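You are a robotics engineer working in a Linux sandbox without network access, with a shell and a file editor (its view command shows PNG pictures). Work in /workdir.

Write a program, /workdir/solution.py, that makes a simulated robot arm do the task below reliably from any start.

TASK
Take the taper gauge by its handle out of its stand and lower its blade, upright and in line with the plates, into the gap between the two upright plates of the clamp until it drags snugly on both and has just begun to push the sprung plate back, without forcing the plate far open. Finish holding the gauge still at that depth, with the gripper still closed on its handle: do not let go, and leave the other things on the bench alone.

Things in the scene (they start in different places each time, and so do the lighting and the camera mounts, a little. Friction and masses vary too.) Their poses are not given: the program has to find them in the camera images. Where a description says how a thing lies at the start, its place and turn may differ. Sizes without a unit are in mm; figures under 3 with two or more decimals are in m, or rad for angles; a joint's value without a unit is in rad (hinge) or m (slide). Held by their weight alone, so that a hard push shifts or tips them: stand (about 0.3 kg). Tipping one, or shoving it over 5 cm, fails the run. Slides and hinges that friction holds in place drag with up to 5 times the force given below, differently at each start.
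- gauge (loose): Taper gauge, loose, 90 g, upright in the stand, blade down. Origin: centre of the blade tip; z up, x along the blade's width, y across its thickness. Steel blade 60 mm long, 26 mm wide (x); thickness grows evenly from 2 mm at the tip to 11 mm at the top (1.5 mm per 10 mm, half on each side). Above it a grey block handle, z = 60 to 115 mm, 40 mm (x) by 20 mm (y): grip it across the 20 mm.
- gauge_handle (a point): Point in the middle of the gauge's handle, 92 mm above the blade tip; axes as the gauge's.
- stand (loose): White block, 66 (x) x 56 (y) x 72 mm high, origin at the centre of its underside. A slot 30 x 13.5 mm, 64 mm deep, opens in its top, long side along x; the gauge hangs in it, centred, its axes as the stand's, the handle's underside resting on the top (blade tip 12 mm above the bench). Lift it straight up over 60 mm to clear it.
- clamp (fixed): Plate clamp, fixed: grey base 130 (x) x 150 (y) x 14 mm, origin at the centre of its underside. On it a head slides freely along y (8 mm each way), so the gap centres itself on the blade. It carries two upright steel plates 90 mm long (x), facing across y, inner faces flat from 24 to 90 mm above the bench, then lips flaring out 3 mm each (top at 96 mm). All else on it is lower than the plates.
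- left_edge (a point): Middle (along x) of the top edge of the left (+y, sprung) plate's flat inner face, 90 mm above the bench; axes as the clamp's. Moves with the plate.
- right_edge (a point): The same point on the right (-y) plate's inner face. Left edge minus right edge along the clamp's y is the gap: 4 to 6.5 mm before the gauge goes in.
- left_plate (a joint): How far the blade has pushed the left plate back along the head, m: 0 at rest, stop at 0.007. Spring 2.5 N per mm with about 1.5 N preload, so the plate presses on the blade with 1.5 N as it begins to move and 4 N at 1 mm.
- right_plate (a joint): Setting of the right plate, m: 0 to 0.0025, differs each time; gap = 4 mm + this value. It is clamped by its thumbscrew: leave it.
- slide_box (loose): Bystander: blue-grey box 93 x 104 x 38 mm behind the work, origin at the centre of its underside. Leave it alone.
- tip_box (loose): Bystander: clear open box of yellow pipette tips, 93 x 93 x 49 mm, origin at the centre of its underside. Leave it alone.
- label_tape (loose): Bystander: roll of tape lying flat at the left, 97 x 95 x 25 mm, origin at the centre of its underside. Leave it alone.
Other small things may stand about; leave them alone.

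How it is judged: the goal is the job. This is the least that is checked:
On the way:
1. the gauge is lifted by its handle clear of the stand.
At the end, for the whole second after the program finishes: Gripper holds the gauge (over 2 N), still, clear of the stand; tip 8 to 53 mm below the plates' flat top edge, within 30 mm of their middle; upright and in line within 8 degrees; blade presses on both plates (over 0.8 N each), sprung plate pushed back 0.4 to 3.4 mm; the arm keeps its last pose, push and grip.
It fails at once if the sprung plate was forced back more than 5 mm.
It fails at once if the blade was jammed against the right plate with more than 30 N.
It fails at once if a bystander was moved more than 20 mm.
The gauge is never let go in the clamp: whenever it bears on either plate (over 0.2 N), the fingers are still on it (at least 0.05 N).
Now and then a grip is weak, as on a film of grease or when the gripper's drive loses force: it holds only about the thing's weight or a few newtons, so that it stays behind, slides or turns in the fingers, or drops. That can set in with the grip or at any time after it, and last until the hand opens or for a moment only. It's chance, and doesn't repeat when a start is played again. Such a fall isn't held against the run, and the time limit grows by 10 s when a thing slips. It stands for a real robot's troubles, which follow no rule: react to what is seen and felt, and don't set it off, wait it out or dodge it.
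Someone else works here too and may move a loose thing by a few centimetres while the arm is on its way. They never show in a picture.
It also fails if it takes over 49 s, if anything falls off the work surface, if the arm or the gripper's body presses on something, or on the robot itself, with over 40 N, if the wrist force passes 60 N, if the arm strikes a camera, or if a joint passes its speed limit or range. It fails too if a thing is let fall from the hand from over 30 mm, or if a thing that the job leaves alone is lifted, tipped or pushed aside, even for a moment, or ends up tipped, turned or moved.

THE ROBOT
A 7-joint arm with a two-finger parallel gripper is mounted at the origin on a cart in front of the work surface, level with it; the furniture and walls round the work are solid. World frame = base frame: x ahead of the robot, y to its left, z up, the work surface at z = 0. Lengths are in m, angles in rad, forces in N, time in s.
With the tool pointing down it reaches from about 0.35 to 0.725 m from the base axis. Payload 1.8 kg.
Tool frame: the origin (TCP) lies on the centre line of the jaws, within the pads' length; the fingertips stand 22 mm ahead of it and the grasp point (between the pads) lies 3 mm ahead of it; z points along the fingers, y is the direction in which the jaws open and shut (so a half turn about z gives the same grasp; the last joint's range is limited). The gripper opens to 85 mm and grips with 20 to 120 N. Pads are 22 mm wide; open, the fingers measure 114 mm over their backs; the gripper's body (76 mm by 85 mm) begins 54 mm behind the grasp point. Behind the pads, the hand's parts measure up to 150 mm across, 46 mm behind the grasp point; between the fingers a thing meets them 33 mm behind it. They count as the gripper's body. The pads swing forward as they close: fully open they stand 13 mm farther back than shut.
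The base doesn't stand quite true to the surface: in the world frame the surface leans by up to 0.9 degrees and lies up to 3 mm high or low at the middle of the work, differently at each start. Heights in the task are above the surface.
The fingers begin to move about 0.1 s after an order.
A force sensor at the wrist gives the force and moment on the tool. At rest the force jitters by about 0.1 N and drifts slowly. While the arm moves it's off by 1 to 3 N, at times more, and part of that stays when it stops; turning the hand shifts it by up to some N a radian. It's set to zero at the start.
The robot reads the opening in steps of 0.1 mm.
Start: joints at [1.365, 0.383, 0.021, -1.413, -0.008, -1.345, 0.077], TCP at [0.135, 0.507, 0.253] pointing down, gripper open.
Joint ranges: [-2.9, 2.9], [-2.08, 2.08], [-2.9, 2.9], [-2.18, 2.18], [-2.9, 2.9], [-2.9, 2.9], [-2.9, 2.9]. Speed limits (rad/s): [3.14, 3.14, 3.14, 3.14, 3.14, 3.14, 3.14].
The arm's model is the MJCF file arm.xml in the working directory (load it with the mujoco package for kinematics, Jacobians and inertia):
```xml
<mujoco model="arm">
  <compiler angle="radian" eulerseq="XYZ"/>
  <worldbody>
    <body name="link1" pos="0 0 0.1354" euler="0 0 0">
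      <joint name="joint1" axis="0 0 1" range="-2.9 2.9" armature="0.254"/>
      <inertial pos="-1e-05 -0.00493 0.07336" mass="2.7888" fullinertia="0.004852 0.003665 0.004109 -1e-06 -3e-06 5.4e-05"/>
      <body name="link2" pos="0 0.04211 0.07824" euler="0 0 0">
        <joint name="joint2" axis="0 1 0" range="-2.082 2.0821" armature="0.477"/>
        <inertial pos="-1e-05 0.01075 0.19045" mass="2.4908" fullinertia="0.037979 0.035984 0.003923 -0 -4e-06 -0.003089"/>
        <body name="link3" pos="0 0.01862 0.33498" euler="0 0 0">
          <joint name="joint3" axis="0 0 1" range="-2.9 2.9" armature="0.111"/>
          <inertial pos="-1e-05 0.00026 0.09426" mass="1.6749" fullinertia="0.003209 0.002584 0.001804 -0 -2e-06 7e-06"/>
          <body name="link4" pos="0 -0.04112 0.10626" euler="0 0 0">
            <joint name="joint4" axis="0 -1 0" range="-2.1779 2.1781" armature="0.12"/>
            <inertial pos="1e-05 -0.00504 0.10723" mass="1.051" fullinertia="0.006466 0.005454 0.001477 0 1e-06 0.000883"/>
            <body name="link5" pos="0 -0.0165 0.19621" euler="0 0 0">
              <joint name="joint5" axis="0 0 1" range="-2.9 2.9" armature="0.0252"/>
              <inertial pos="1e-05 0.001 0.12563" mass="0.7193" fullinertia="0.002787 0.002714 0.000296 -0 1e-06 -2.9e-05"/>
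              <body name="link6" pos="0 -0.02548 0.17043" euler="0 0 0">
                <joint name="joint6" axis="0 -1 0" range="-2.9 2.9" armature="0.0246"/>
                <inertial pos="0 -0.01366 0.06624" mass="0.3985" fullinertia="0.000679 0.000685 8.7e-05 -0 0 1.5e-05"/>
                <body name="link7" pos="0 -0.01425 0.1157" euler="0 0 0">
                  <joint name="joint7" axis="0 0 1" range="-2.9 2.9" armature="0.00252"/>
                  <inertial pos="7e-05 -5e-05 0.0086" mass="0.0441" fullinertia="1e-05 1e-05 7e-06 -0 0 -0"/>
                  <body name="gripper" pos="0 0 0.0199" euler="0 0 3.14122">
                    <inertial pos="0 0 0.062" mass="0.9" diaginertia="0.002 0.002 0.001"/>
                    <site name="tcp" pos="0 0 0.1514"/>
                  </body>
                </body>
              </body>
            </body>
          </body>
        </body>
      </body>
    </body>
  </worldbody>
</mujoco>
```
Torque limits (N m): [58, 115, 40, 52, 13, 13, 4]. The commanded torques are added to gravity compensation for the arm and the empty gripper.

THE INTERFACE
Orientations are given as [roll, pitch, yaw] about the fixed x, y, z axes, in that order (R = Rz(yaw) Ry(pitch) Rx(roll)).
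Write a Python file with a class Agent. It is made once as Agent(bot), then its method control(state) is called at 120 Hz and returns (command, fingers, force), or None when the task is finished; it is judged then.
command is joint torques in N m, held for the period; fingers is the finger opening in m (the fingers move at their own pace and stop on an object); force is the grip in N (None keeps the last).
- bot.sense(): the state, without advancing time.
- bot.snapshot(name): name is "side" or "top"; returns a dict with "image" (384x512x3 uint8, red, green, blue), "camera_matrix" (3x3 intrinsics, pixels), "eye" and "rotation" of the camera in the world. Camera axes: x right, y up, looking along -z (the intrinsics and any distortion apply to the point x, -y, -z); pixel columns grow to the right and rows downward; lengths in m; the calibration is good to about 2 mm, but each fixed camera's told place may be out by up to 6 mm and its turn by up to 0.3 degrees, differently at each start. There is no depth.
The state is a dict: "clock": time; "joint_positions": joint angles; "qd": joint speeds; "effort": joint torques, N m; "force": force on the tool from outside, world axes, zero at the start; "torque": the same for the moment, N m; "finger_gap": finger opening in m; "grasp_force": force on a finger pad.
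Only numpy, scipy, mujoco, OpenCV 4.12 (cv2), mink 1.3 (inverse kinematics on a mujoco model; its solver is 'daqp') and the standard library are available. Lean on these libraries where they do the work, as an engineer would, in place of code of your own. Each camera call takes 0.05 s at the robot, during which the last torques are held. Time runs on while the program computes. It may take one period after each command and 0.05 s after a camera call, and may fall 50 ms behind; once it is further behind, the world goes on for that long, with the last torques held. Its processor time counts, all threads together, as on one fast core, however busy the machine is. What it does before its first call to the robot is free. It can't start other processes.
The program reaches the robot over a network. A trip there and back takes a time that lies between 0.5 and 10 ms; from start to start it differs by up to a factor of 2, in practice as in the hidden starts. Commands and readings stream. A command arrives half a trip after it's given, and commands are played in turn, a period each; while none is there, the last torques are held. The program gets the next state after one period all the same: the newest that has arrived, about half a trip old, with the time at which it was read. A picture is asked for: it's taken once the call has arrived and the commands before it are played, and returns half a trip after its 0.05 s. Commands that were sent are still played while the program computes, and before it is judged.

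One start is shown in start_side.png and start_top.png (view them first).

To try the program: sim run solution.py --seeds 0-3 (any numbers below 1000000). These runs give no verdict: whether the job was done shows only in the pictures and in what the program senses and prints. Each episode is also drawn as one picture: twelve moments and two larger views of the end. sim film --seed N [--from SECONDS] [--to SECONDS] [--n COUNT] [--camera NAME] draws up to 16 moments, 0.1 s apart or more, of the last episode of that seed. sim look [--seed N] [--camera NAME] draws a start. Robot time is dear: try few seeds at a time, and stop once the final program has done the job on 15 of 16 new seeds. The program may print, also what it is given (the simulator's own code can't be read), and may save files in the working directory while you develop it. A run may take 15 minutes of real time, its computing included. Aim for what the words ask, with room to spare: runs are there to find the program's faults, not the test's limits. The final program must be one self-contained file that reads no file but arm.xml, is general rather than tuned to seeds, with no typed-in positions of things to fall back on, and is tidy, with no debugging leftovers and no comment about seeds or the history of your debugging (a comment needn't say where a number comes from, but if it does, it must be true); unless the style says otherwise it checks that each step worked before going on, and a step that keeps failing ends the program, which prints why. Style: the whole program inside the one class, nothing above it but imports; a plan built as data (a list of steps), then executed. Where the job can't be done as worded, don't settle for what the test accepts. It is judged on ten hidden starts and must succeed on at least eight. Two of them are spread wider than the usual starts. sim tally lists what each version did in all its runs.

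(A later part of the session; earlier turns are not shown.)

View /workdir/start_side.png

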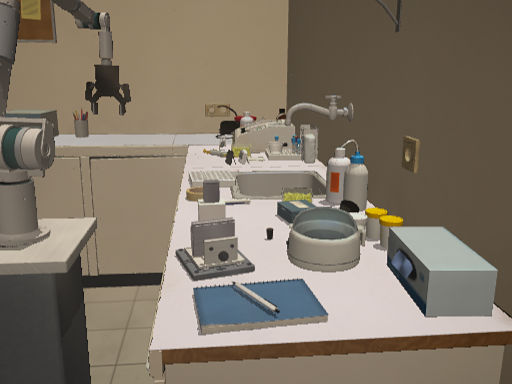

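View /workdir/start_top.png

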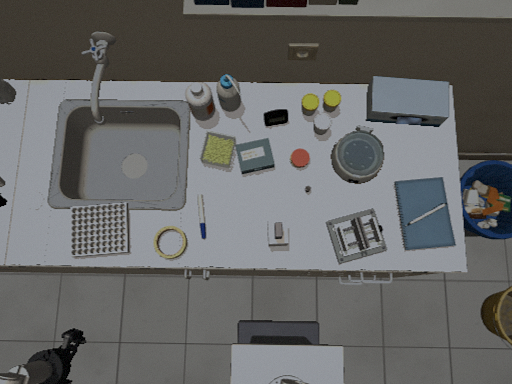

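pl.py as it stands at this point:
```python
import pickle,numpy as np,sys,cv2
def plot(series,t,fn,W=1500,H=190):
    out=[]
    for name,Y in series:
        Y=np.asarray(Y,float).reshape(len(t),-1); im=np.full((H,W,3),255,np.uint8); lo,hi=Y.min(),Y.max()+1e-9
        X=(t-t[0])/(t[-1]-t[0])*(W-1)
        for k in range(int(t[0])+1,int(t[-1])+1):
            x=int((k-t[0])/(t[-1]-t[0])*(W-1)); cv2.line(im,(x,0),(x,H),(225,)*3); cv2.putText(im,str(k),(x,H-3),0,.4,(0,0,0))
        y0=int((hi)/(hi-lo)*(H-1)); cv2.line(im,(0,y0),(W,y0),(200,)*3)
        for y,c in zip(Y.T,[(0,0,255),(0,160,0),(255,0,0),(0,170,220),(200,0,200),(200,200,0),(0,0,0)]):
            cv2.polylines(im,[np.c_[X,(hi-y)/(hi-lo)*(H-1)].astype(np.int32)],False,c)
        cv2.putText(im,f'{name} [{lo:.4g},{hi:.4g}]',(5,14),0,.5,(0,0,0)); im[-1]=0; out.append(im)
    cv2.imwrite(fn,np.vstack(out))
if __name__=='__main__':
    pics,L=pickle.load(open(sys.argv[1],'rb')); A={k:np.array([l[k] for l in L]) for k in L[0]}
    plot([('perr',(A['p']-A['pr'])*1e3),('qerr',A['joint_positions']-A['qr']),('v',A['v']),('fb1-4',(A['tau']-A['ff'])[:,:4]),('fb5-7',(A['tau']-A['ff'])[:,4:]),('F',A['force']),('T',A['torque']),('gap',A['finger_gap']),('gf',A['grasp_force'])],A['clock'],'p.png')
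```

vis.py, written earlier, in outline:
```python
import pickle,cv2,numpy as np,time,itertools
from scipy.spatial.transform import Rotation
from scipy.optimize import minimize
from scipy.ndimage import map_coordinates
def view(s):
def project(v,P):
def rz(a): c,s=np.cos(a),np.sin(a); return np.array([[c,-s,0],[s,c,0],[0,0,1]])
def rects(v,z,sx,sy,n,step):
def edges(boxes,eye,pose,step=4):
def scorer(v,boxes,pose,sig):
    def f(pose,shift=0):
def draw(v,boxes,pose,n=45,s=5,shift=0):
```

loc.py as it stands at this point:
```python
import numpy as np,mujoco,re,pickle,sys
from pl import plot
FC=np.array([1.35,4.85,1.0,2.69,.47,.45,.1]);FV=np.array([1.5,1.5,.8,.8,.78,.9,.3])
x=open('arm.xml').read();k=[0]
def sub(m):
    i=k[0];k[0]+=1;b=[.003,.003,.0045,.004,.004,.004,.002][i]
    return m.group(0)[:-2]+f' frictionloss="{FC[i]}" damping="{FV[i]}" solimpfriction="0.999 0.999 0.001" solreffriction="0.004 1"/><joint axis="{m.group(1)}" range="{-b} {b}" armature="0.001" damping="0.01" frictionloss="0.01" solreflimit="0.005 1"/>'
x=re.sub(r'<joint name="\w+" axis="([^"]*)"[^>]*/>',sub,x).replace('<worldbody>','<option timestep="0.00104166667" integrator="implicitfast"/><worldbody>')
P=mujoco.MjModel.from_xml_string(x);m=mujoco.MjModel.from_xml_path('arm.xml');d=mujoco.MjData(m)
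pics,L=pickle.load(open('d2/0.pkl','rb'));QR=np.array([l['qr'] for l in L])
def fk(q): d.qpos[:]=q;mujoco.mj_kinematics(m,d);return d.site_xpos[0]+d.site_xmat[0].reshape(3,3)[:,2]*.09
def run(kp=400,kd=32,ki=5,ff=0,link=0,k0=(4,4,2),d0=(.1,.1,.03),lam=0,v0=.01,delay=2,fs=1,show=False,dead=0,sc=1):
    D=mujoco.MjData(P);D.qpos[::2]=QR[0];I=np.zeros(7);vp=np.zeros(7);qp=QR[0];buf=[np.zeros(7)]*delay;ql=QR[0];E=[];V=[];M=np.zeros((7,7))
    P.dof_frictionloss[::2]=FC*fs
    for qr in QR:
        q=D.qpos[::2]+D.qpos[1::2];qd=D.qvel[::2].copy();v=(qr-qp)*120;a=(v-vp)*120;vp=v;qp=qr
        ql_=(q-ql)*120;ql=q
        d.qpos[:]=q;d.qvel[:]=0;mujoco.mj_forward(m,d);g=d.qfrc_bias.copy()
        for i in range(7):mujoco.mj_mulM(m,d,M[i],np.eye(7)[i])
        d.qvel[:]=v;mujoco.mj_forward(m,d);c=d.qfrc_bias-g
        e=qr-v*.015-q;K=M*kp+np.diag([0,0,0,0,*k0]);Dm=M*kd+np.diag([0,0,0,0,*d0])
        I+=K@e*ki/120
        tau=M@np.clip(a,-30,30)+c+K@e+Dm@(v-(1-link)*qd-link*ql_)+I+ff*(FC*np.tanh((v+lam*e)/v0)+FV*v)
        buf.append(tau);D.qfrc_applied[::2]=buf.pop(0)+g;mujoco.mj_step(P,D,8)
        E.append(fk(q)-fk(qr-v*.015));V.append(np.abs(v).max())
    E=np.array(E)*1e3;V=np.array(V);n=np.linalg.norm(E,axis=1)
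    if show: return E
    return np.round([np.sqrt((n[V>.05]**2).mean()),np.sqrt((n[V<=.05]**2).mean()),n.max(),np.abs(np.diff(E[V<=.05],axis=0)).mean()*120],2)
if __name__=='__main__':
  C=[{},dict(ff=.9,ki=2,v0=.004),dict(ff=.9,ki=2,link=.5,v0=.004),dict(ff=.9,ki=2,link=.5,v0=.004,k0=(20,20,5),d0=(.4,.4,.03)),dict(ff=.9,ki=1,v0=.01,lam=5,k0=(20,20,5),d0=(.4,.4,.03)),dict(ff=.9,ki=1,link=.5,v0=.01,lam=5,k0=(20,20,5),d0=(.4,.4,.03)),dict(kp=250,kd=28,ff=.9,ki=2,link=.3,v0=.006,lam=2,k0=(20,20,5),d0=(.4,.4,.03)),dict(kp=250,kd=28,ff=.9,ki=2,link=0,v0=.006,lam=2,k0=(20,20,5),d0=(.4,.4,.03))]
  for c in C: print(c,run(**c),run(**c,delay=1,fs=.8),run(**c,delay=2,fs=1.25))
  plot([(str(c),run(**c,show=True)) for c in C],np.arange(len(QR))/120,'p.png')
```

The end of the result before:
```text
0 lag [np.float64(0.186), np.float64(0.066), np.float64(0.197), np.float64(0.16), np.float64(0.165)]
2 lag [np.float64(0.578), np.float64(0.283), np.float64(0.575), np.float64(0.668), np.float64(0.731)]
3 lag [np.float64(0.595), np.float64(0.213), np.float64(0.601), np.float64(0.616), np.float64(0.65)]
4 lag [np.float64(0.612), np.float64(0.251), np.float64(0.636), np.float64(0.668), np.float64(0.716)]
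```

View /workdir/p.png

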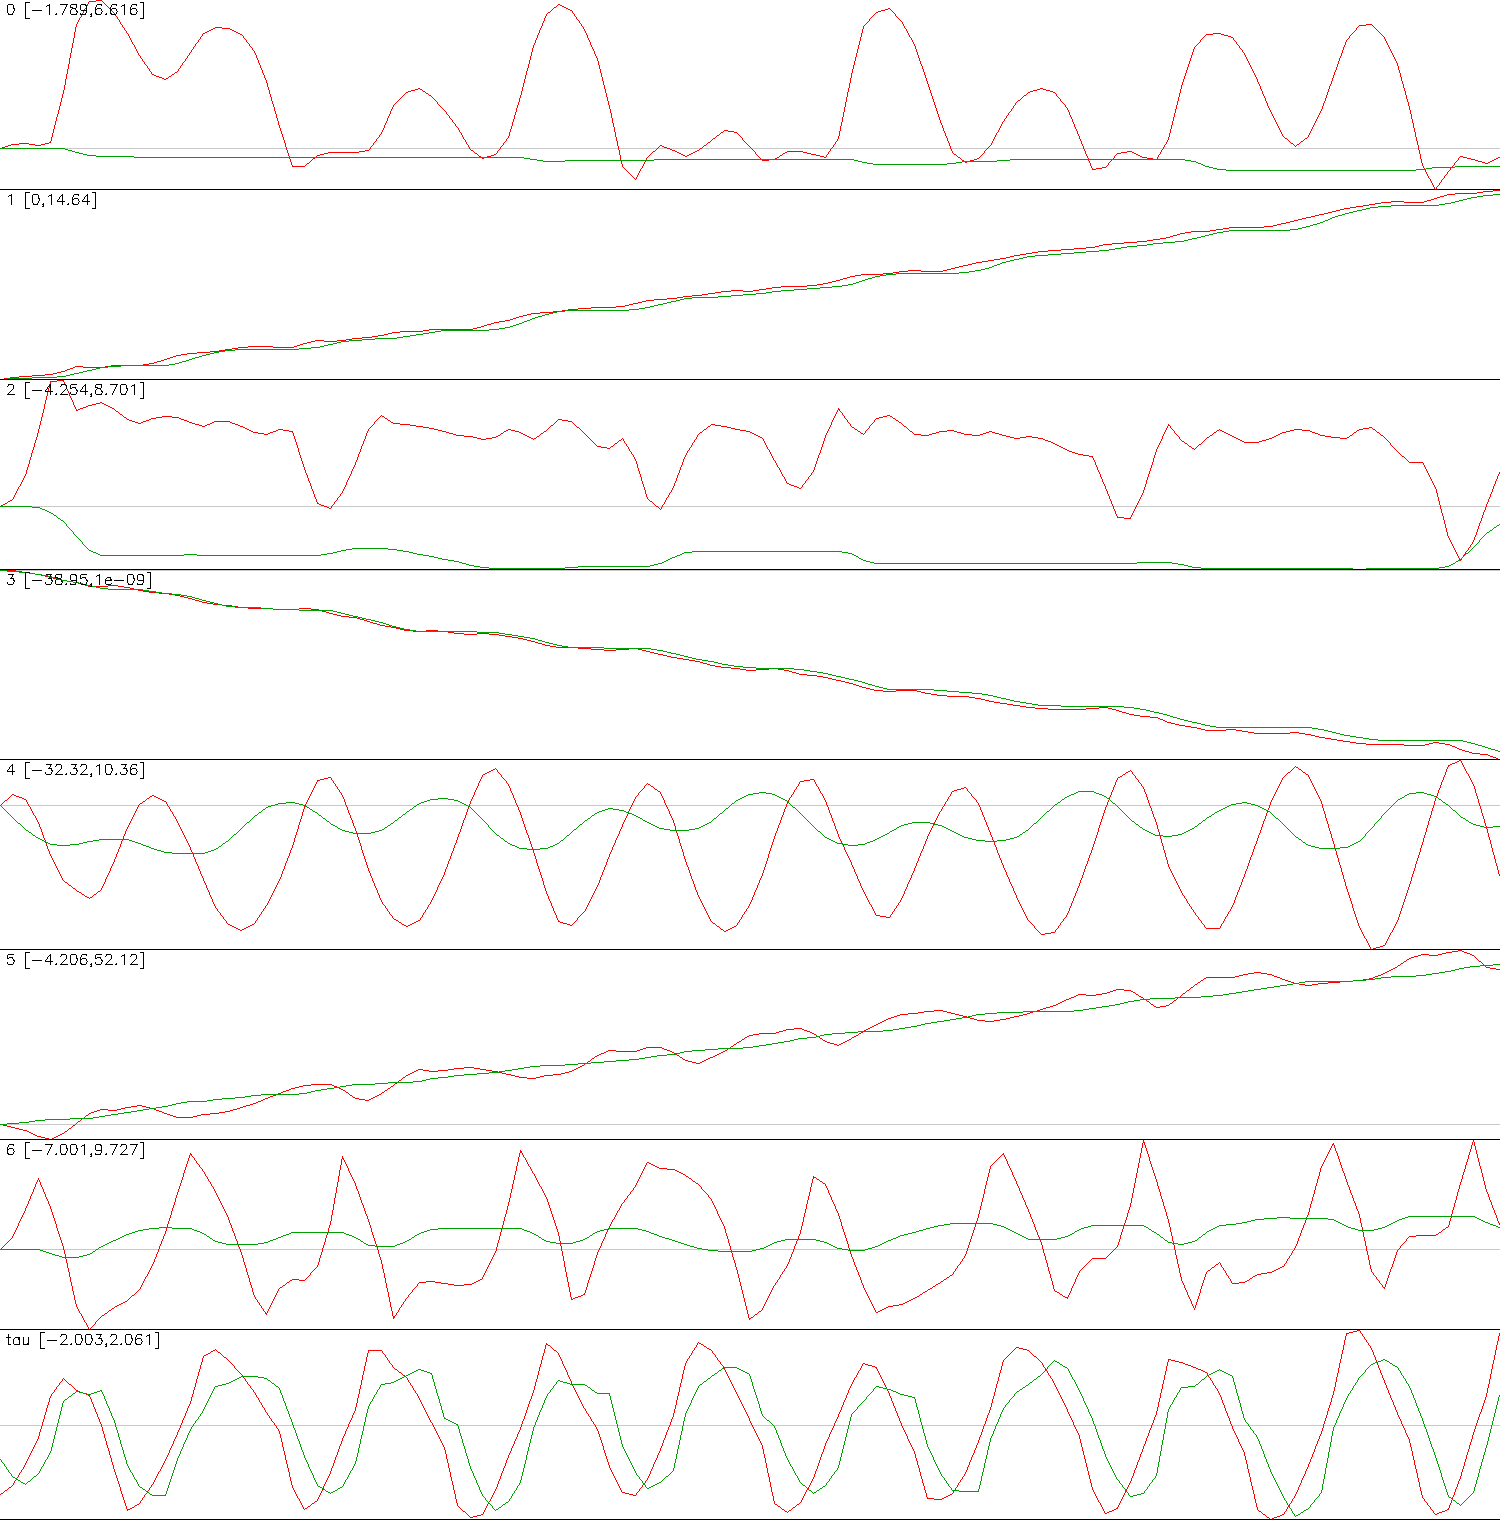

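```bash
cd /workdir; cat > loc.py <<'E'
import numpy as np,mujoco,re,pickle,sys
from pl import plot
FC=np.array([1.35,4.85,1.0,2.69,.47,.45,.1]);FV=np.array([1.5,1.5,.8,.8,.78,.9,.3])
x=open('arm.xml').read();k=[0]
def sub(m):
    i=k[0];k[0]+=1;b=[.003,.003,.003,.004,.004,.003,.005][i]
    ex=f'range="{-b} {b}" solreflimit="0.012 0.6" damping="0.02" frictionloss="0.01"' if i!=4 else 'stiffness="130" damping="0.08"'
    return m.group(0)[:-2]+f' frictionloss="{FC[i]}" damping="{FV[i]}" solimpfriction="0.999 0.999 0.001" solreffriction="0.004 1"/><joint axis="{m.group(1)}" armature="0.0003" {ex}/>'
x=re.sub(r'<joint name="\w+" axis="([^"]*)"[^>]*/>',sub,x).replace('<worldbody>','<option timestep="0.00104166667" integrator="implicitfast"/><worldbody>')
P=mujoco.MjModel.from_xml_string(x);m=mujoco.MjModel.from_xml_path('arm.xml');d=mujoco.MjData(m)
pics,L=pickle.load(open('d2/0.pkl','rb'));QR=np.array([l['qr'] for l in L])
def fk(q): d.qpos[:]=q;mujoco.mj_kinematics(m,d);return d.site_xpos[0]+d.site_xmat[0].reshape(3,3)[:,2]*.09
def run(kp=400,kd=32,ki=5,ff=0,link=0,lw=0,k0=4,d0=.1,lam=0,v0=.005,delay=1,fs=1,show=False,diag=0):
    D=mujoco.MjData(P);D.qpos[::2]=QR[0];I=np.zeros(7);vp=np.zeros(7);qp=QR[0];buf=[np.zeros(7)]*delay;ql=QR[0];E=[];V=[];M=np.zeros((7,7))
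    P.dof_frictionloss[::2]=FC*fs; link=np.array([link]*4+[lw]*3)
    for qr in QR:
        q=D.qpos[::2]+D.qpos[1::2];qd=D.qvel[::2].copy();v=(qr-qp)*120;a=(v-vp)*120;vp=v;qp=qr
        ql_=(q-ql)*120;ql=q
        d.qpos[:]=q;d.qvel[:]=0;mujoco.mj_forward(m,d);g=d.qfrc_bias.copy()
        for i in range(7):mujoco.mj_mulM(m,d,M[i],np.eye(7)[i])
        d.qvel[:]=v;mujoco.mj_forward(m,d);c=d.qfrc_bias-g
        Mg=M.copy()
        if diag>=1: Mg[4:]=0;Mg[:,4:]=0;Mg[4:,4:]=np.diag(np.diag(M)[4:])
        if diag==2: Mg=np.diag(np.diag(M))
        e=qr-v*.012-q;K=Mg*kp+np.diag([0,0,0,0,k0,k0,3]);Dm=Mg*kd+np.diag([0,0,0,0,d0,d0,.03])
        I+=K@e*ki/120
        tau=M@np.clip(a,-30,30)+c+K@e+Dm@(v-(1-link)*qd-link*ql_)+I+ff*(FC*np.tanh((v+lam*e)/v0)+FV*v)
        buf.append(tau);D.qfrc_applied[::2]=buf.pop(0)+g;mujoco.mj_step(P,D,8)
        E.append(fk(q)-fk(qr-v*.012));V.append(np.abs(v).max())
    E=np.array(E)*1e3;V=np.array(V);n=np.linalg.norm(E,axis=1)
    if show: return E
    return np.round([np.sqrt((n[V>.05]**2).mean()),np.sqrt((n[V<=.05]**2).mean()),np.abs(np.diff(E[V<=.05],axis=0)).mean()*120],2)
def ev(c): return np.array([run(**c,delay=a,fs=b) for a,b in ((0,1),(1,1),(1,.85),(1,1.2),(2,1))])
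if __name__=='__main__':
  print(ev({}));print(ev(dict(kp=300,kd=26,ki=2,ff=.9,link=.75,lw=.75,k0=20,d0=.4,lam=2)))
  from multiprocessing import Pool
  r=np.random.default_rng(0);ch=lambda *a:a[r.integers(len(a))]
  C=[dict(kp=ch(150,200,300,400),kd=ch(18,24,30),ki=ch(1.5,3),ff=ch(.8,.9),link=ch(0,.25,.5,.7),lw=ch(0,0,-.2,.2),k0=ch(0,5,15),d0=ch(.1,.5,1),lam=ch(0,0,1),diag=ch(0,1,2)) for i in range(160)]
  R=Pool(4).map(ev,C)
  o=np.argsort([(x@[.5,1,.15]).mean() for x in R])
  for i in o[:10]: print(C[i],R[i].tolist())
  plot([(str(C[i]),run(**C[i],show=True)) for i in o[:6]],np.arange(len(QR))/120,'p.png')
E
time OMP_NUM_THREADS=1 python loc.py
```

```bash
cd /workdir; cat > hand.py <<'E'
from vis import *
# links of one finger, open: two ends (y,z), half thickness, half width (x)
def parts(g):
    g=iter(g);n=lambda:next(g)
    out=[]
    for k in range(5):
        y0,z0,y1,z1,r,w=[n() for _ in range(6)]
        a=np.array([y0,z0]);b=np.array([y1,z1]);t=(b-a)/np.linalg.norm(b-a);nn=np.array([-t[1],t[0]])*r
        for s in (1,-1): out.append([(x,s*p[0],p[1]) for x in(-w,w) for p in (a+nn,a-nn,b+nn,b-nn)])
    return np.array(out)/1e3
G0=np.array([46.5,-29,46.5,9,4,11, 48,-26,70,-43,6,10, 68,-38,62,-96,5.5,14, 55,-36,13,-80,6,19, 62,-90,30,-86,6,7],float)
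def body(b):
    r,z0,hx,hy,z1=b
    return [np.array([(r*np.cos(a),r*np.sin(a),z) for a in np.arange(16)*np.pi/8 for z in(-150,z0)])/1e3,np.array([(x,y,z) for x in(-hx,hx) for y,z in((hy,z1),(-hy,z1),(42,-82),(-42,-82),(38,-110),(-38,-110))])/1e3]
B0=np.array([37.5,-100,15,18,-60.])
def mask(v,fk,g,org,n,S=4,shift=0):
    im=np.zeros((n*S,n*S),np.uint8)
    for P in list(parts(g[:30]))+body(g[30:]):
        uv=(project(v,P@fk[1].T+fk[0])+shift-org+.5)*S-.5
        cv2.fillConvexPoly(im,cv2.convexHull(np.round(uv*16).astype(np.int32)),255,cv2.LINE_8,4)
    return im
if __name__=='__main__':
    T=[]
    pics,L=pickle.load(open('d2/2.pkl','rb'))
    for cam in('top','side'):
      for d in pics[1:8]+pics[1:2]:
        v=view(d[cam]);org=project(v,d['fk'][0]-d['fk'][1][:,2]*.05).astype(int)-48
        im=cv2.resize(v['image'][org[1]:org[1]+96,org[0]:org[0]+96,::-1],None,fx=4,fy=4,interpolation=0)
        cv2.drawContours(im,cv2.findContours(mask(v,d['fk'],np.r_[G0,B0],org,96),cv2.RETR_LIST,1)[0],-1,(0,0,255));T.append(im)
    cv2.imwrite('h.png',np.vstack([np.hstack(T[i:i+4]) for i in range(0,16,4)]))
E
python hand.py
```

View /workdir/h.png

```text
[[4.630000e+00 2.550000e+00 7.750000e+00]
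 [6.694900e+02 5.946100e+02 6.454220e+03]
 [7.676700e+02 8.171100e+02 1.166235e+04]
 [8.384700e+02 9.978700e+02 4.262318e+04]
 [1.016890e+03 1.073270e+03 7.651626e+04]]
[[ 1.47  1.04  6.33]
 [ 1.38  1.24  9.49]
 [ 0.94  1.62 15.93]
 [ 2.18  0.98  2.16]
 [ 1.45  1.91 15.51]]
{'kp': 400, 'kd': 24, 'ki': 1.5, 'ff': 0.9, 'link': 0.7, 'lw': 0.2, 'k0': 5, 'd0': 1, 'lam': 1, 'diag': 1} [[1.26, 0.85, 2.19], [1.12, 0.69, 1.87], [0.72, 0.55, 1.76], [2.5, 1.05, 2.13], [1.33, 1.26, 7.22]]
{'kp': 400, 'kd': 18, 'ki': 1.5, 'ff': 0.9, 'link': 0.7, 'lw': 0, 'k0': 5, 'd0': 0.5, 'lam': 0, 'diag': 1} [[1.17, 0.86, 1.72], [1.25, 0.87, 1.71], [1.0, 0.64, 1.17], [2.75, 1.37, 2.36], [1.67, 1.16, 3.59]]
{'kp': 400, 'kd': 24, 'ki': 1.5, 'ff': 0.9, 'link': 0.5, 'lw': 0.2, 'k0': 0, 'd0': 0.5, 'lam': 0, 'diag': 2} [[1.26, 0.99, 1.82], [1.32, 1.04, 1.88], [0.89, 0.78, 1.3], [2.59, 1.53, 2.45], [1.28, 1.17, 1.99]]
{'kp': 400, 'kd': 24, 'ki': 3, 'ff': 0.9, 'link': 0.5, 'lw': 0, 'k0': 15, 'd0': 0.1, 'lam': 0, 'diag': 2} [[1.19, 0.88, 2.06], [1.33, 1.07, 2.66], [0.9, 0.83, 1.85], [2.51, 1.28, 2.87], [1.46, 1.13, 3.05]]
{'kp': 300, 'kd': 18, 'ki': 1.5, 'ff': 0.9, 'link': 0, 'lw': 0.2, 'k0': 5, 'd0': 0.5, 'lam': 1, 'diag': 2} [[1.6, 1.07, 2.01], [1.6, 1.06, 1.68], [1.0, 0.72, 1.01], [3.23, 1.5, 2.26], [1.7, 1.06, 1.89]]
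{'kp': 300, 'kd': 24, 'ki': 1.5, 'ff': 0.9, 'link': 0.7, 'lw': 0, 'k0': 5, 'd0': 0.1, 'lam': 0, 'diag': 2} [[1.43, 1.02, 1.72], [1.57, 1.06, 1.56], [0.87, 0.74, 1.09], [3.24, 1.58, 2.28], [1.9, 1.23, 1.93]]
{'kp': 400, 'kd': 24, 'ki': 3, 'ff': 0.8, 'link': 0.7, 'lw': 0.2, 'k0': 5, 'd0': 0.1, 'lam': 0, 'diag': 2} [[1.58, 1.19, 2.54], [1.63, 1.06, 2.38], [0.92, 0.87, 2.36], [2.74, 1.15, 2.37], [1.9, 1.08, 2.52]]
{'kp': 300, 'kd': 24, 'ki': 1.5, 'ff': 0.9, 'link': 0.5, 'lw': 0, 'k0': 15, 'd0': 0.1, 'lam': 0, 'diag': 2} [[1.49, 1.11, 1.75], [1.65, 1.12, 1.59], [0.95, 0.84, 1.14], [3.34, 1.64, 2.2], [1.82, 1.16, 1.65]]
{'kp': 300, 'kd': 18, 'ki': 1.5, 'ff': 0.9, 'link': 0.25, 'lw': 0.2, 'k0': 15, 'd0': 1, 'lam': 0, 'diag': 1} [[1.55, 0.94, 1.68], [1.63, 1.04, 1.83], [1.15, 0.81, 1.21], [3.69, 1.79, 2.44], [1.76, 1.05, 2.35]]
{'kp': 400, 'kd': 24, 'ki': 3, 'ff': 0.8, 'link': 0.5, 'lw': 0, 'k0': 5, 'd0': 0.1, 'lam': 0, 'diag': 2} [[1.61, 1.11, 2.36], [1.64, 0.95, 2.08], [0.98, 0.95, 2.32], [2.84, 1.32, 2.93], [2.07, 1.37, 3.22]]
WARNING: Nan, Inf or huge value in QACC at DOF 5. The simulation is unstable. Time = 1.0219.

WARNING: Nan, Inf or huge value in QACC at DOF 0. The simulation is unstable. Time = 1.3865.

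WARNING: Nan, Inf or huge value in QACC at DOF 1. The simulation is unstable. Time = 1.6927.

WARNING: Nan, Inf or huge value in QACC at DOF 9. The simulation is unstable. Time = 0.7500.

WARNING: Nan, Inf or huge value in QACC at DOF 9. The simulation is unstable. Time = 10.5240.

WARNING: Nan, Inf or huge value in QACC at DOF 0. The simulation is unstable. Time = 7.9125.

WARNING: Nan, Inf or huge value in QACC at DOF 1. The simulation is unstable. Time = 1.6615.

WARNING: Nan, Inf or huge value in QACC at DOF 0. The simulation is unstable. Time = 0.8760.

WARNING: Nan, Inf or huge value in QACC at DOF 5. The simulation is unstable. Time = 2.7552.

WARNING: Nan, Inf or huge value in QACC at DOF 1. The simulation is unstable. Time = 2.7469.

WARNING: Nan, Inf or huge value in QACC at DOF 1. The simulation is unstable. Time = 6.4417.

WARNING: Nan, Inf or huge value in QACC at DOF 1. The simulation is unstable. Time = 1.7542.

WARNING: Nan, Inf or huge value in QACC at DOF 5. The simulation is unstable. Time = 2.5979.

WARNING: Nan, Inf or huge value in QACC at DOF 5. The simulation is unstable. Time = 5.1729.

WARNING: Nan, Inf or huge value in QACC at DOF 0. The simulation is unstable. Time = 2.2771.

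WARNING: Nan, Inf or huge value in QACC at DOF 1. The simulation is unstable. Time = 2.2083.

WARNING: Nan, Inf or huge value in QACC at DOF 9. The simulation is unstable. Time = 3.7115.

WARNING: Nan, Inf or huge value in QACC at DOF 9. The simulation is unstable. Time = 1.0448.

WARNING: Nan, Inf or huge value in QACC at DOF 0. The simulation is unstable. Time = 2.0052.

WARNING: Nan, Inf or huge value in QACC at DOF 0. The simulation is unstable. Time = 2.0396.

WARNING: Nan, Inf or huge value in QACC at DOF 1. The simulation is unstable. Time = 1.7573.

WARNING: Nan, Inf or huge value in QACC at DOF 9. The simulation is unstable. Time = 1.3802.

WARNING: Nan, Inf or huge value in QACC at DOF 1. The simulation is unstable. Time = 1.0052.

WARNING: Nan, Inf or huge value in QACC at DOF 9. The simulation is unstable. Time = 2.2344.

WARNING: Nan, Inf or huge value in QACC at DOF 1. The simulation is unstable. Time = 2.2250.

WARNING: Nan, Inf or huge value in QACC at DOF 1. The simulation is unstable. Time = 10.7573.

WARNING: Nan, Inf or huge value in QACC at DOF 0. The simulation is unstable. Time = 1.4979.

WARNING: Nan, Inf or huge value in QACC at DOF 7. The simulation is unstable. Time = 1.4510.

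WARNING: Nan, Inf or huge value in QACC at DOF 1. The simulation is unstable. Time = 1.5229.

WARNING: Nan, Inf or huge value in QACC at DOF 1. The simulation is unstable. Time = 1.0917.

WARNING: Nan, Inf or huge value in QACC at DOF 1. The simulation is unstable. Time = 0.5438.

WARNING: Nan, Inf or huge value in QACC at DOF 1. The simulation is unstable. Time = 2.6281.

WARNING: Nan, Inf or huge value in QACC at DOF 1. The simulation is unstable. Time = 1.2896.

WARNING: Nan, Inf or huge value in QACC at DOF 1. The simulation is unstable. Time = 3.9823.

WARNING: Nan, Inf or huge value in QACC at DOF 1. The simulation is unstable. Time = 2.6156.

WARNING: Nan, Inf or huge value in QACC at DOF 5. The simulation is unstable. Time = 4.6677.

WARNING: Nan, Inf or huge value in QACC at DOF 1. The simulation is unstable. Time = 1.9615.

WARNING: Nan, Inf or huge value in QACC at DOF 1. The simulation is unstable. Time = 15.6458.

WARNING: Nan, Inf or huge value in QACC at DOF 1. The simulation is unstable. Time = 2.7417.

WARNING: Nan, Inf or huge value in QACC at DOF 5. The simulation is unstable. Time = 2.3792.

WARNING: Nan, Inf or huge value in QACC at DOF 9. The simulation is unstable. Time = 0.8344.

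WARNING: Nan, Inf or huge value in QACC at DOF 5. The simulation is unstable. Time = 1.9188.

WARNING: Nan, Inf or huge value in QACC at DOF 1. The simulation is unstable. Time = 3.4188.

WARNING: Nan, Inf or huge value in QACC at DOF 0. The simulation is unstable. Time = 6.3448.

WARNING: Nan, Inf or huge value in QACC at DOF 3. The simulation is unstable. Time = 1.6042.

WARNING: Nan, Inf or huge value in QACC at DOF 1. The simulation is unstable. Time = 1.5719.

WARNING: Nan, Inf or huge value in QACC at DOF 1. The simulation is unstable. Time = 1.7740.

WARNING: Nan, Inf or huge value in QACC at DOF 0. The simulation is unstable. Time = 1.7094.

WARNING: Nan, Inf or huge value in QACC at DOF 5. The simulation is unstable. Time = 1.6635.

WARNING: Nan, Inf or huge value in QACC at DOF 1. The simulation is unstable. Time = 1.0823.

WARNING: Nan, Inf or huge value in QACC at DOF 5. The simulation is unstable. Time = 1.8438.

WARNING: Nan, Inf or huge value in QACC at DOF 1. The simulation is unstable. Time = 0.8229.

WARNING: Nan, Inf or huge value in QACC at DOF 1. The simulation is unstable. Time = 1.6990.

WARNING: Nan, Inf or huge value in QACC at DOF 1. The simulation is unstable. Time = 1.9865.

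WARNING: Nan, Inf or huge value in QACC at DOF 0. The simulation is unstable. Time = 0.9479.

WARNING: Nan, Inf or huge value in QACC at DOF 1. The simulation is unstable. Time = 2.2948.

WARNING: Nan, Inf or huge value in QACC at DOF 1. The simulation is unstable. Time = 2.1375.

WARNING: Nan, Inf or huge value in QACC at DOF 1. The simulation is unstable. Time = 3.6938.

WARNING: Nan, Inf or huge value in QACC at DOF 5. The simulation is unstable. Time = 5.0531.

WARNING: Nan, Inf or huge value in QACC at DOF 0. The simulation is unstable. Time = 0.7823.

WARNING: Nan, Inf or huge value in QACC at DOF 9. The simulation is unstable. Time = 4.5188.

WARNING: Nan, Inf or huge value in QACC at DOF 1. The simulation is unstable. Time = 1.1031.

WARNING: Nan, Inf or huge value in QACC at DOF 0. The simulation is unstable. Time = 0.8479.

WARNING: Nan, Inf or huge value in QACC at DOF 0. The simulation is unstable. Time = 1.0031.

WARNING: Nan, Inf or huge value in QACC at DOF 3. The simulation is unstable. Time = 3.2219.

WARNING: Nan, Inf or huge value in QACC at DOF 1. The simulation is unstable. Time = 10.4365.

WARNING: Nan, Inf or huge value in QACC at DOF 1. The simulation is unstable. Time = 0.9042.

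WARNING: Nan, Inf or huge value in QACC at DOF 1. The simulation is unstable. Time = 0.7604.

WARNING: Nan, Inf or huge value in QACC at DOF 2. The simulation is unstable. Time = 5.4573.

WARNING: Nan, Inf or huge value in QACC at DOF 1. The simulation is unstable. Time = 0.9104.

WARNING: Nan, Inf or huge value in QACC at DOF 1. The simulation is unstable. Time = 7.6042.

WARNING: Nan, Inf or huge value in QACC at DOF 9. The simulation is unstable. Time = 0.8885.

WARNING: Nan, Inf or huge value in QACC at DOF 0. The simulation is unstable. Time = 2.1698.

WARNING: Nan, Inf or huge value in QACC at DOF 1. The simulation is unstable. Time = 2.3260.

WARNING: Nan, Inf or huge value in QACC at DOF 1. The simulation is unstable. Time = 1.8083.

WARNING: Nan, Inf or huge value in QACC at DOF 1. The simulation is unstable. Time = 0.8583.

WARNING: Nan, Inf or huge value in QACC at DOF 9. The simulation is unstable. Time = 10.3323.

WARNING: Nan, Inf or huge value in QACC at DOF 7. The simulation is unstable. Time = 1.4990.

WARNING: Nan, Inf or huge value in QACC at DOF 1. The simulation is unstable. Time = 1.0875.

WARNING: Nan, Inf or huge value in QACC at DOF 1. The simulation is unstable. Time = 1.7646.

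WARNING: Nan, Inf or huge value in QACC at DOF 1. The simulation is unstable. Time = 17.8385.

WARNING: Nan, Inf or huge value in QACC at DOF 0. The simulation is unstable. Time = 1.7760.

WARNING: Nan, Inf or huge value in QACC at DOF 0. The simulation is unstable. Time = 4.5458.

WARNING: Nan, Inf or huge value in QACC at DOF 1. The simulation is unstable. Time = 1.8427.

WARNING: Nan, Inf or huge value in QACC at DOF 9. The simulation is unstable. Time = 3.5094.

WARNING: Nan, Inf or huge value in QACC at DOF 0. The simulation is unstable. Time = 10.7479.

WARNING: Nan, Inf or huge value in QACC at DOF 1. The simulation is unstable. Time = 2.0052.

WARNING: Nan, Inf or huge value in QACC at DOF 5. The simulation is unstable. Time = 1.0208.

WARNING: Nan, Inf or huge value in QACC at DOF 0. The simulation is unstable. Time = 4.9771.

WARNING: Nan, Inf or huge value in QACC at DOF 0. The simulation is unstable. Time = 1.4313.

WARNING: Nan, Inf or huge value in QACC at DOF 1. The simulation is unstable. Time = 2.3198.

WARNING: Nan, Inf or huge value in QACC at DOF 5. The simulation is unstable. Time = 1.0260.

WARNING: Nan, Inf or huge value in QACC at DOF 1. The simulation is unstable. Time = 2.8510.

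WARNING: Nan, Inf or huge value in QACC at DOF 1. The simulation is unstable. Time = 3.9031.

WARNING: Nan, Inf or huge value in QACC at DOF 1. The simulation is unstable. Time = 2.9104.

WARNING: Nan, Inf or huge value in QACC at DOF 0. The simulation is unstable. Time = 1.8365.

WARNING: Nan, Inf or huge value in QACC at DOF 9. The simulation is unstable. Time = 2.6938.

WARNING: Nan, Inf or huge value in QACC at DOF 1. The simulation is unstable. Time = 3.1146.

WARNING: Nan, Inf or huge value in QACC at DOF 5. The simulation is unstable. Time = 1.9438.

WARNING: Nan, Inf or huge value in QACC at DOF 1. The simulation is unstable. Time = 1.7990.

WARNING: Nan, Inf or huge value in QACC at DOF 1. The simulation is unstable. Time = 1.9104.

WARNING: Nan, Inf or huge value in QACC at DOF 1. The simulation is unstable. Time = 0.8813.


real	1m11.758s
user	4m27.622s
sys	0m0.084s
```

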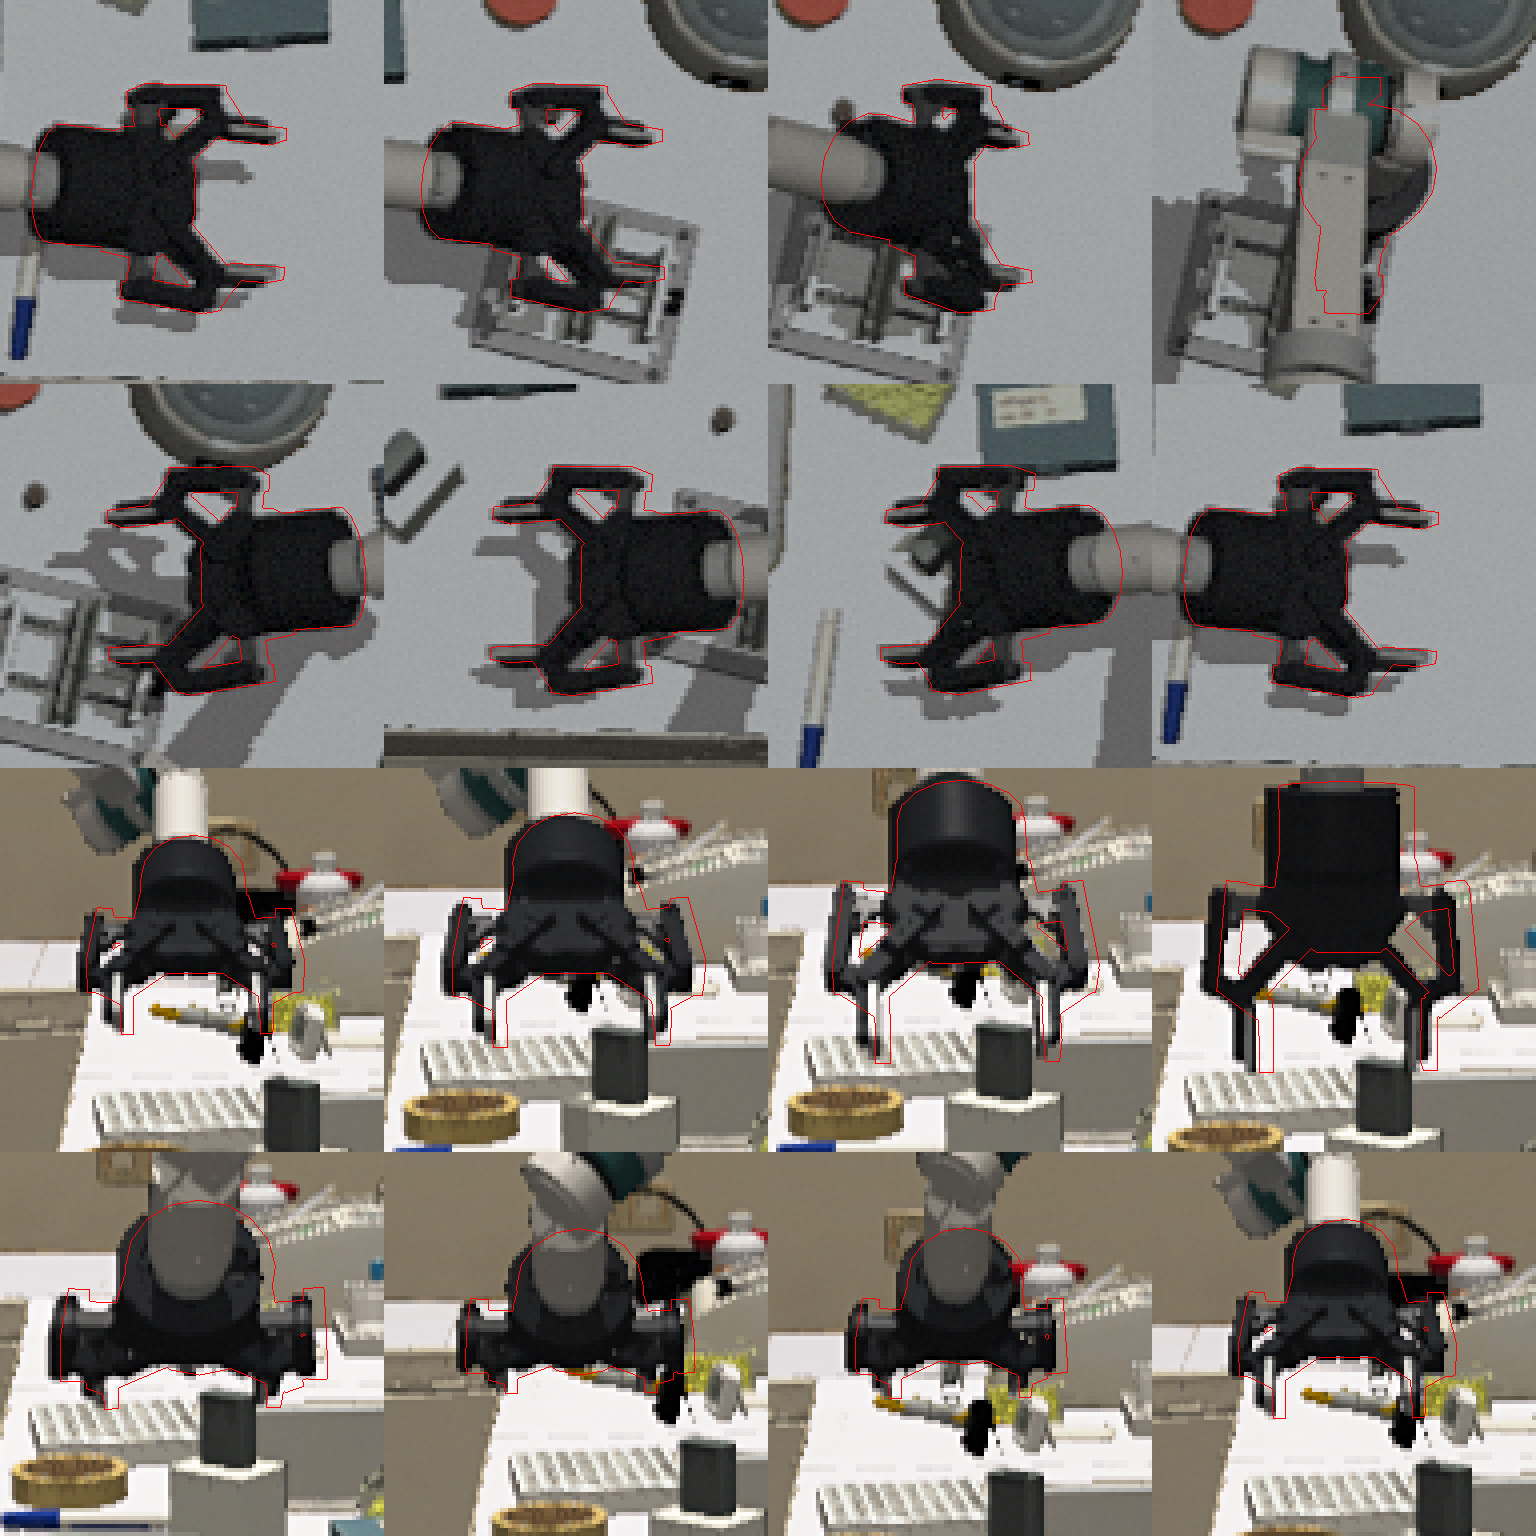

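```bash
cd /workdir; rm -f MUJOCO_LOG.TXT; cat > hand2.py <<'E'
from hand import *
def black(v,org,n):
    g=v['grey'][org[1]:org[1]+n,org[0]:org[0]+n]; lo=np.percentile(g,10); bench=np.percentile(g,85)
    core=(g<lo+.17*(bench-lo)).astype(np.uint8); bg=cv2.dilate(g,np.ones((3,3)))
    return np.maximum(core,cv2.dilate(core,np.ones((3,3)))*np.clip((bg-g)/np.maximum(bg-lo,1),0,1)).astype(np.float32)
def mask2(v,fk,g,org,n,S=4,shift=0):
    im=np.zeros((n*S,n*S),np.uint8)
    cyl=lambda r,z0,z1:np.array([(r*np.cos(a),r*np.sin(a),z) for a in np.arange(16)*np.pi/8 for z in(z0,z1)])/1e3
    r,z0,z1,hx,hy,z2,y3,z3,rw=g[30:]
    L=[(P,255) for P in parts(g[:30])]+[(cyl(r,z0,z1),255),(np.array([(x,s*y,z) for x in(-hx,hx) for s in(1,-1) for y,z in((hy,z2),(y3,z3),(r,z1))])/1e3,255),(cyl(rw,z0,-220),0)]
    for P,c in L:
        uv=(project(v,P@fk[1].T+fk[0])+shift-org+.5)*S-.5
        cv2.fillConvexPoly(im,cv2.convexHull(np.round(uv*16).astype(np.int32)),c,cv2.LINE_8,4)
    return im
N=96
def locate(it,g):
    v,fk,org,b=it
    m=cv2.blur(mask2(v,fk,g,org,N).astype(np.float32)/255,(5,5))[32:-32,32:-32]
    s=cv2.matchTemplate(cv2.resize(b,None,fx=4,fy=4),m,cv2.TM_CCOEFF_NORMED);_,mx,_,(x,y)=cv2.minMaxLoc(s)
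    f=lambda a:(a[0]-a[2])/(2*(a[0]-2*a[1]+a[2]))
    return (np.array([x+f(s[y,x-1:x+2]),y+f(s[y-1:y+2,x])])-32)/4,mx
if __name__=='__main__':
    runs=[]
    for f,ks in((0,(1,3)),(1,(1,3)),(2,(1,2,3,5,6,7)),(3,(1,2,3,5,6,7)),(4,(1,2,3,5,6,7))):
        pics,L=pickle.load(open(f'd2/{f}.pkl','rb'));r=[]
        for k in ks:
            d=pics[k];v=view(d['top']);org=project(v,d['fk'][0]-d['fk'][1][:,2]*.065).astype(int)-48
            r.append((v,d['fk'],org,black(v,org,N)))
        runs.append(r)
    g=np.r_[G0,37.5,-145,-100,20,18,-57,42,-82,20]
    for it in range(7):
        S=[np.array([locate(i,g)[0] for i in r]) for r in runs]
        # common shift per run and a bias along the fingers
        sg=np.array([1,1,1,-1,-1,-1]);bias=np.mean([(s[:,0]*sg).mean() for s in S[2:]])
        sh=[s.mean(0)-[bias*(len(s)==2),0] for s in S];print('bias',bias)
        def cost(g): return sum(((cv2.resize(mask2(v,fk,g,org,N,shift=s),(N,N),interpolation=cv2.INTER_AREA)/255-b)**2).sum() for r,s in zip(runs[2:],sh[2:]) for v,fk,org,b in r)
        c=cost(g)
        for j in range(len(g)):
            for st in (2,-2,.5,-.5):
                while True:
                    h=g.copy();h[j]+=st;k=cost(h)
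                    if k<c-1 and (j>=30 or j%6<4 or h[j]>0):g,c=h,k
                    else:break
        print(c)
    print(g.tolist());pickle.dump(g,open('g.pkl','wb'))
    for r in runs: print([np.round(np.r_[locate(i,g)[0]*2.5,locate(i,g)[1]],2).tolist() for i in r])
    T=[]
    for r,s in zip(runs,sh):
      for v,fk,org,b in r[:4]:
        im=cv2.cvtColor(cv2.resize((255-b*200).astype(np.uint8),None,fx=4,fy=4,interpolation=0),cv2.COLOR_GRAY2BGR)
        cv2.drawContours(im,cv2.findContours(mask2(v,fk,g,org,N,shift=s),cv2.RETR_LIST,1)[0],-1,(0,0,255));T.append(im)
    cv2.imwrite('h.png',np.vstack([np.hstack(T[i:i+4]) for i in range(0,16,4)]))
E
time python hand2.py
```

View /workdir/h.png

```text
bias -0.6194927957322863
4762.720446712413
bias 0.07038797272576226
4528.249253953034
bias -0.025051063961452905
4479.89363350794
bias -0.045451111263699
4445.30622510303
bias -0.05881558524237738
4431.2698232372095
bias -0.04669902059766981
4419.843675064542
bias -0.025327894422743056
4415.089573358678
[52.5, -31.0, 48.5, 1.0, 5.5, 7.5, 40.5, -32.5, 72.0, -43.0, 4.0, 9.0, 68.0, -39.5, 61.5, -93.0, 5.5, 13.5, 49.0, -37.0, 12.5, -79.5, 5.5, 15.0, 68.0, -86.0, 30.0, -86.0, 3.5, 6.5, 37.5, -151.0, -91.5, 12.0, 18.0, -53.0, 40.0, -81.5, 17.0]
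[[0.25999999046325684, -3.549999952316284, 0.9200000166893005], [-0.28999999165534973, -4.130000114440918, 0.9200000166893005]]
[[-6.269999980926514, 4.260000228881836, 0.9100000262260437], [-6.71999979019165, 4.130000114440918, 0.9599999785423279]]
[[-3.6700000762939453, 0.11999999731779099, 0.9100000262260437], [-3.4100000858306885, 1.159999966621399, 0.9200000166893005], [-3.7100000381469727, 1.590000033378601, 0.8999999761581421], [-3.5999999046325684, 1.0299999713897705, 0.8999999761581421], [-3.2799999713897705, 0.7099999785423279, 0.9599999785423279], [-3.4700000286102295, 0.3100000023841858, 0.9300000071525574]]
[[-1.9600000381469727, 0.23999999463558197, 0.9399999976158142], [-1.850000023841858, 0.6000000238418579, 0.9200000166893005], [-1.7799999713897705, 0.6700000166893005, 0.9399999976158142], [-1.8899999856948853, 0.7200000286102295, 0.9300000071525574], [-1.4900000095367432, 0.03999999910593033, 0.9200000166893005], [-1.2400000095367432, 0.1599999964237213, 0.9599999785423279]]
[[0.9300000071525574, 7.480000019073486, 0.9300000071525574], [0.5899999737739563, 7.619999885559082, 0.9599999785423279], [0.699999988079071, 7.46999979019165, 0.9399999976158142], [0.8199999928474426, 6.949999809265137, 0.9599999785423279], [0.6600000262260437, 7.429999828338623, 0.9200000166893005], [1.1200000047683716, 7.789999961853027, 0.9300000071525574]]

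real	0m11.231s
user	0m11.716s
sys	0m0.100s
```

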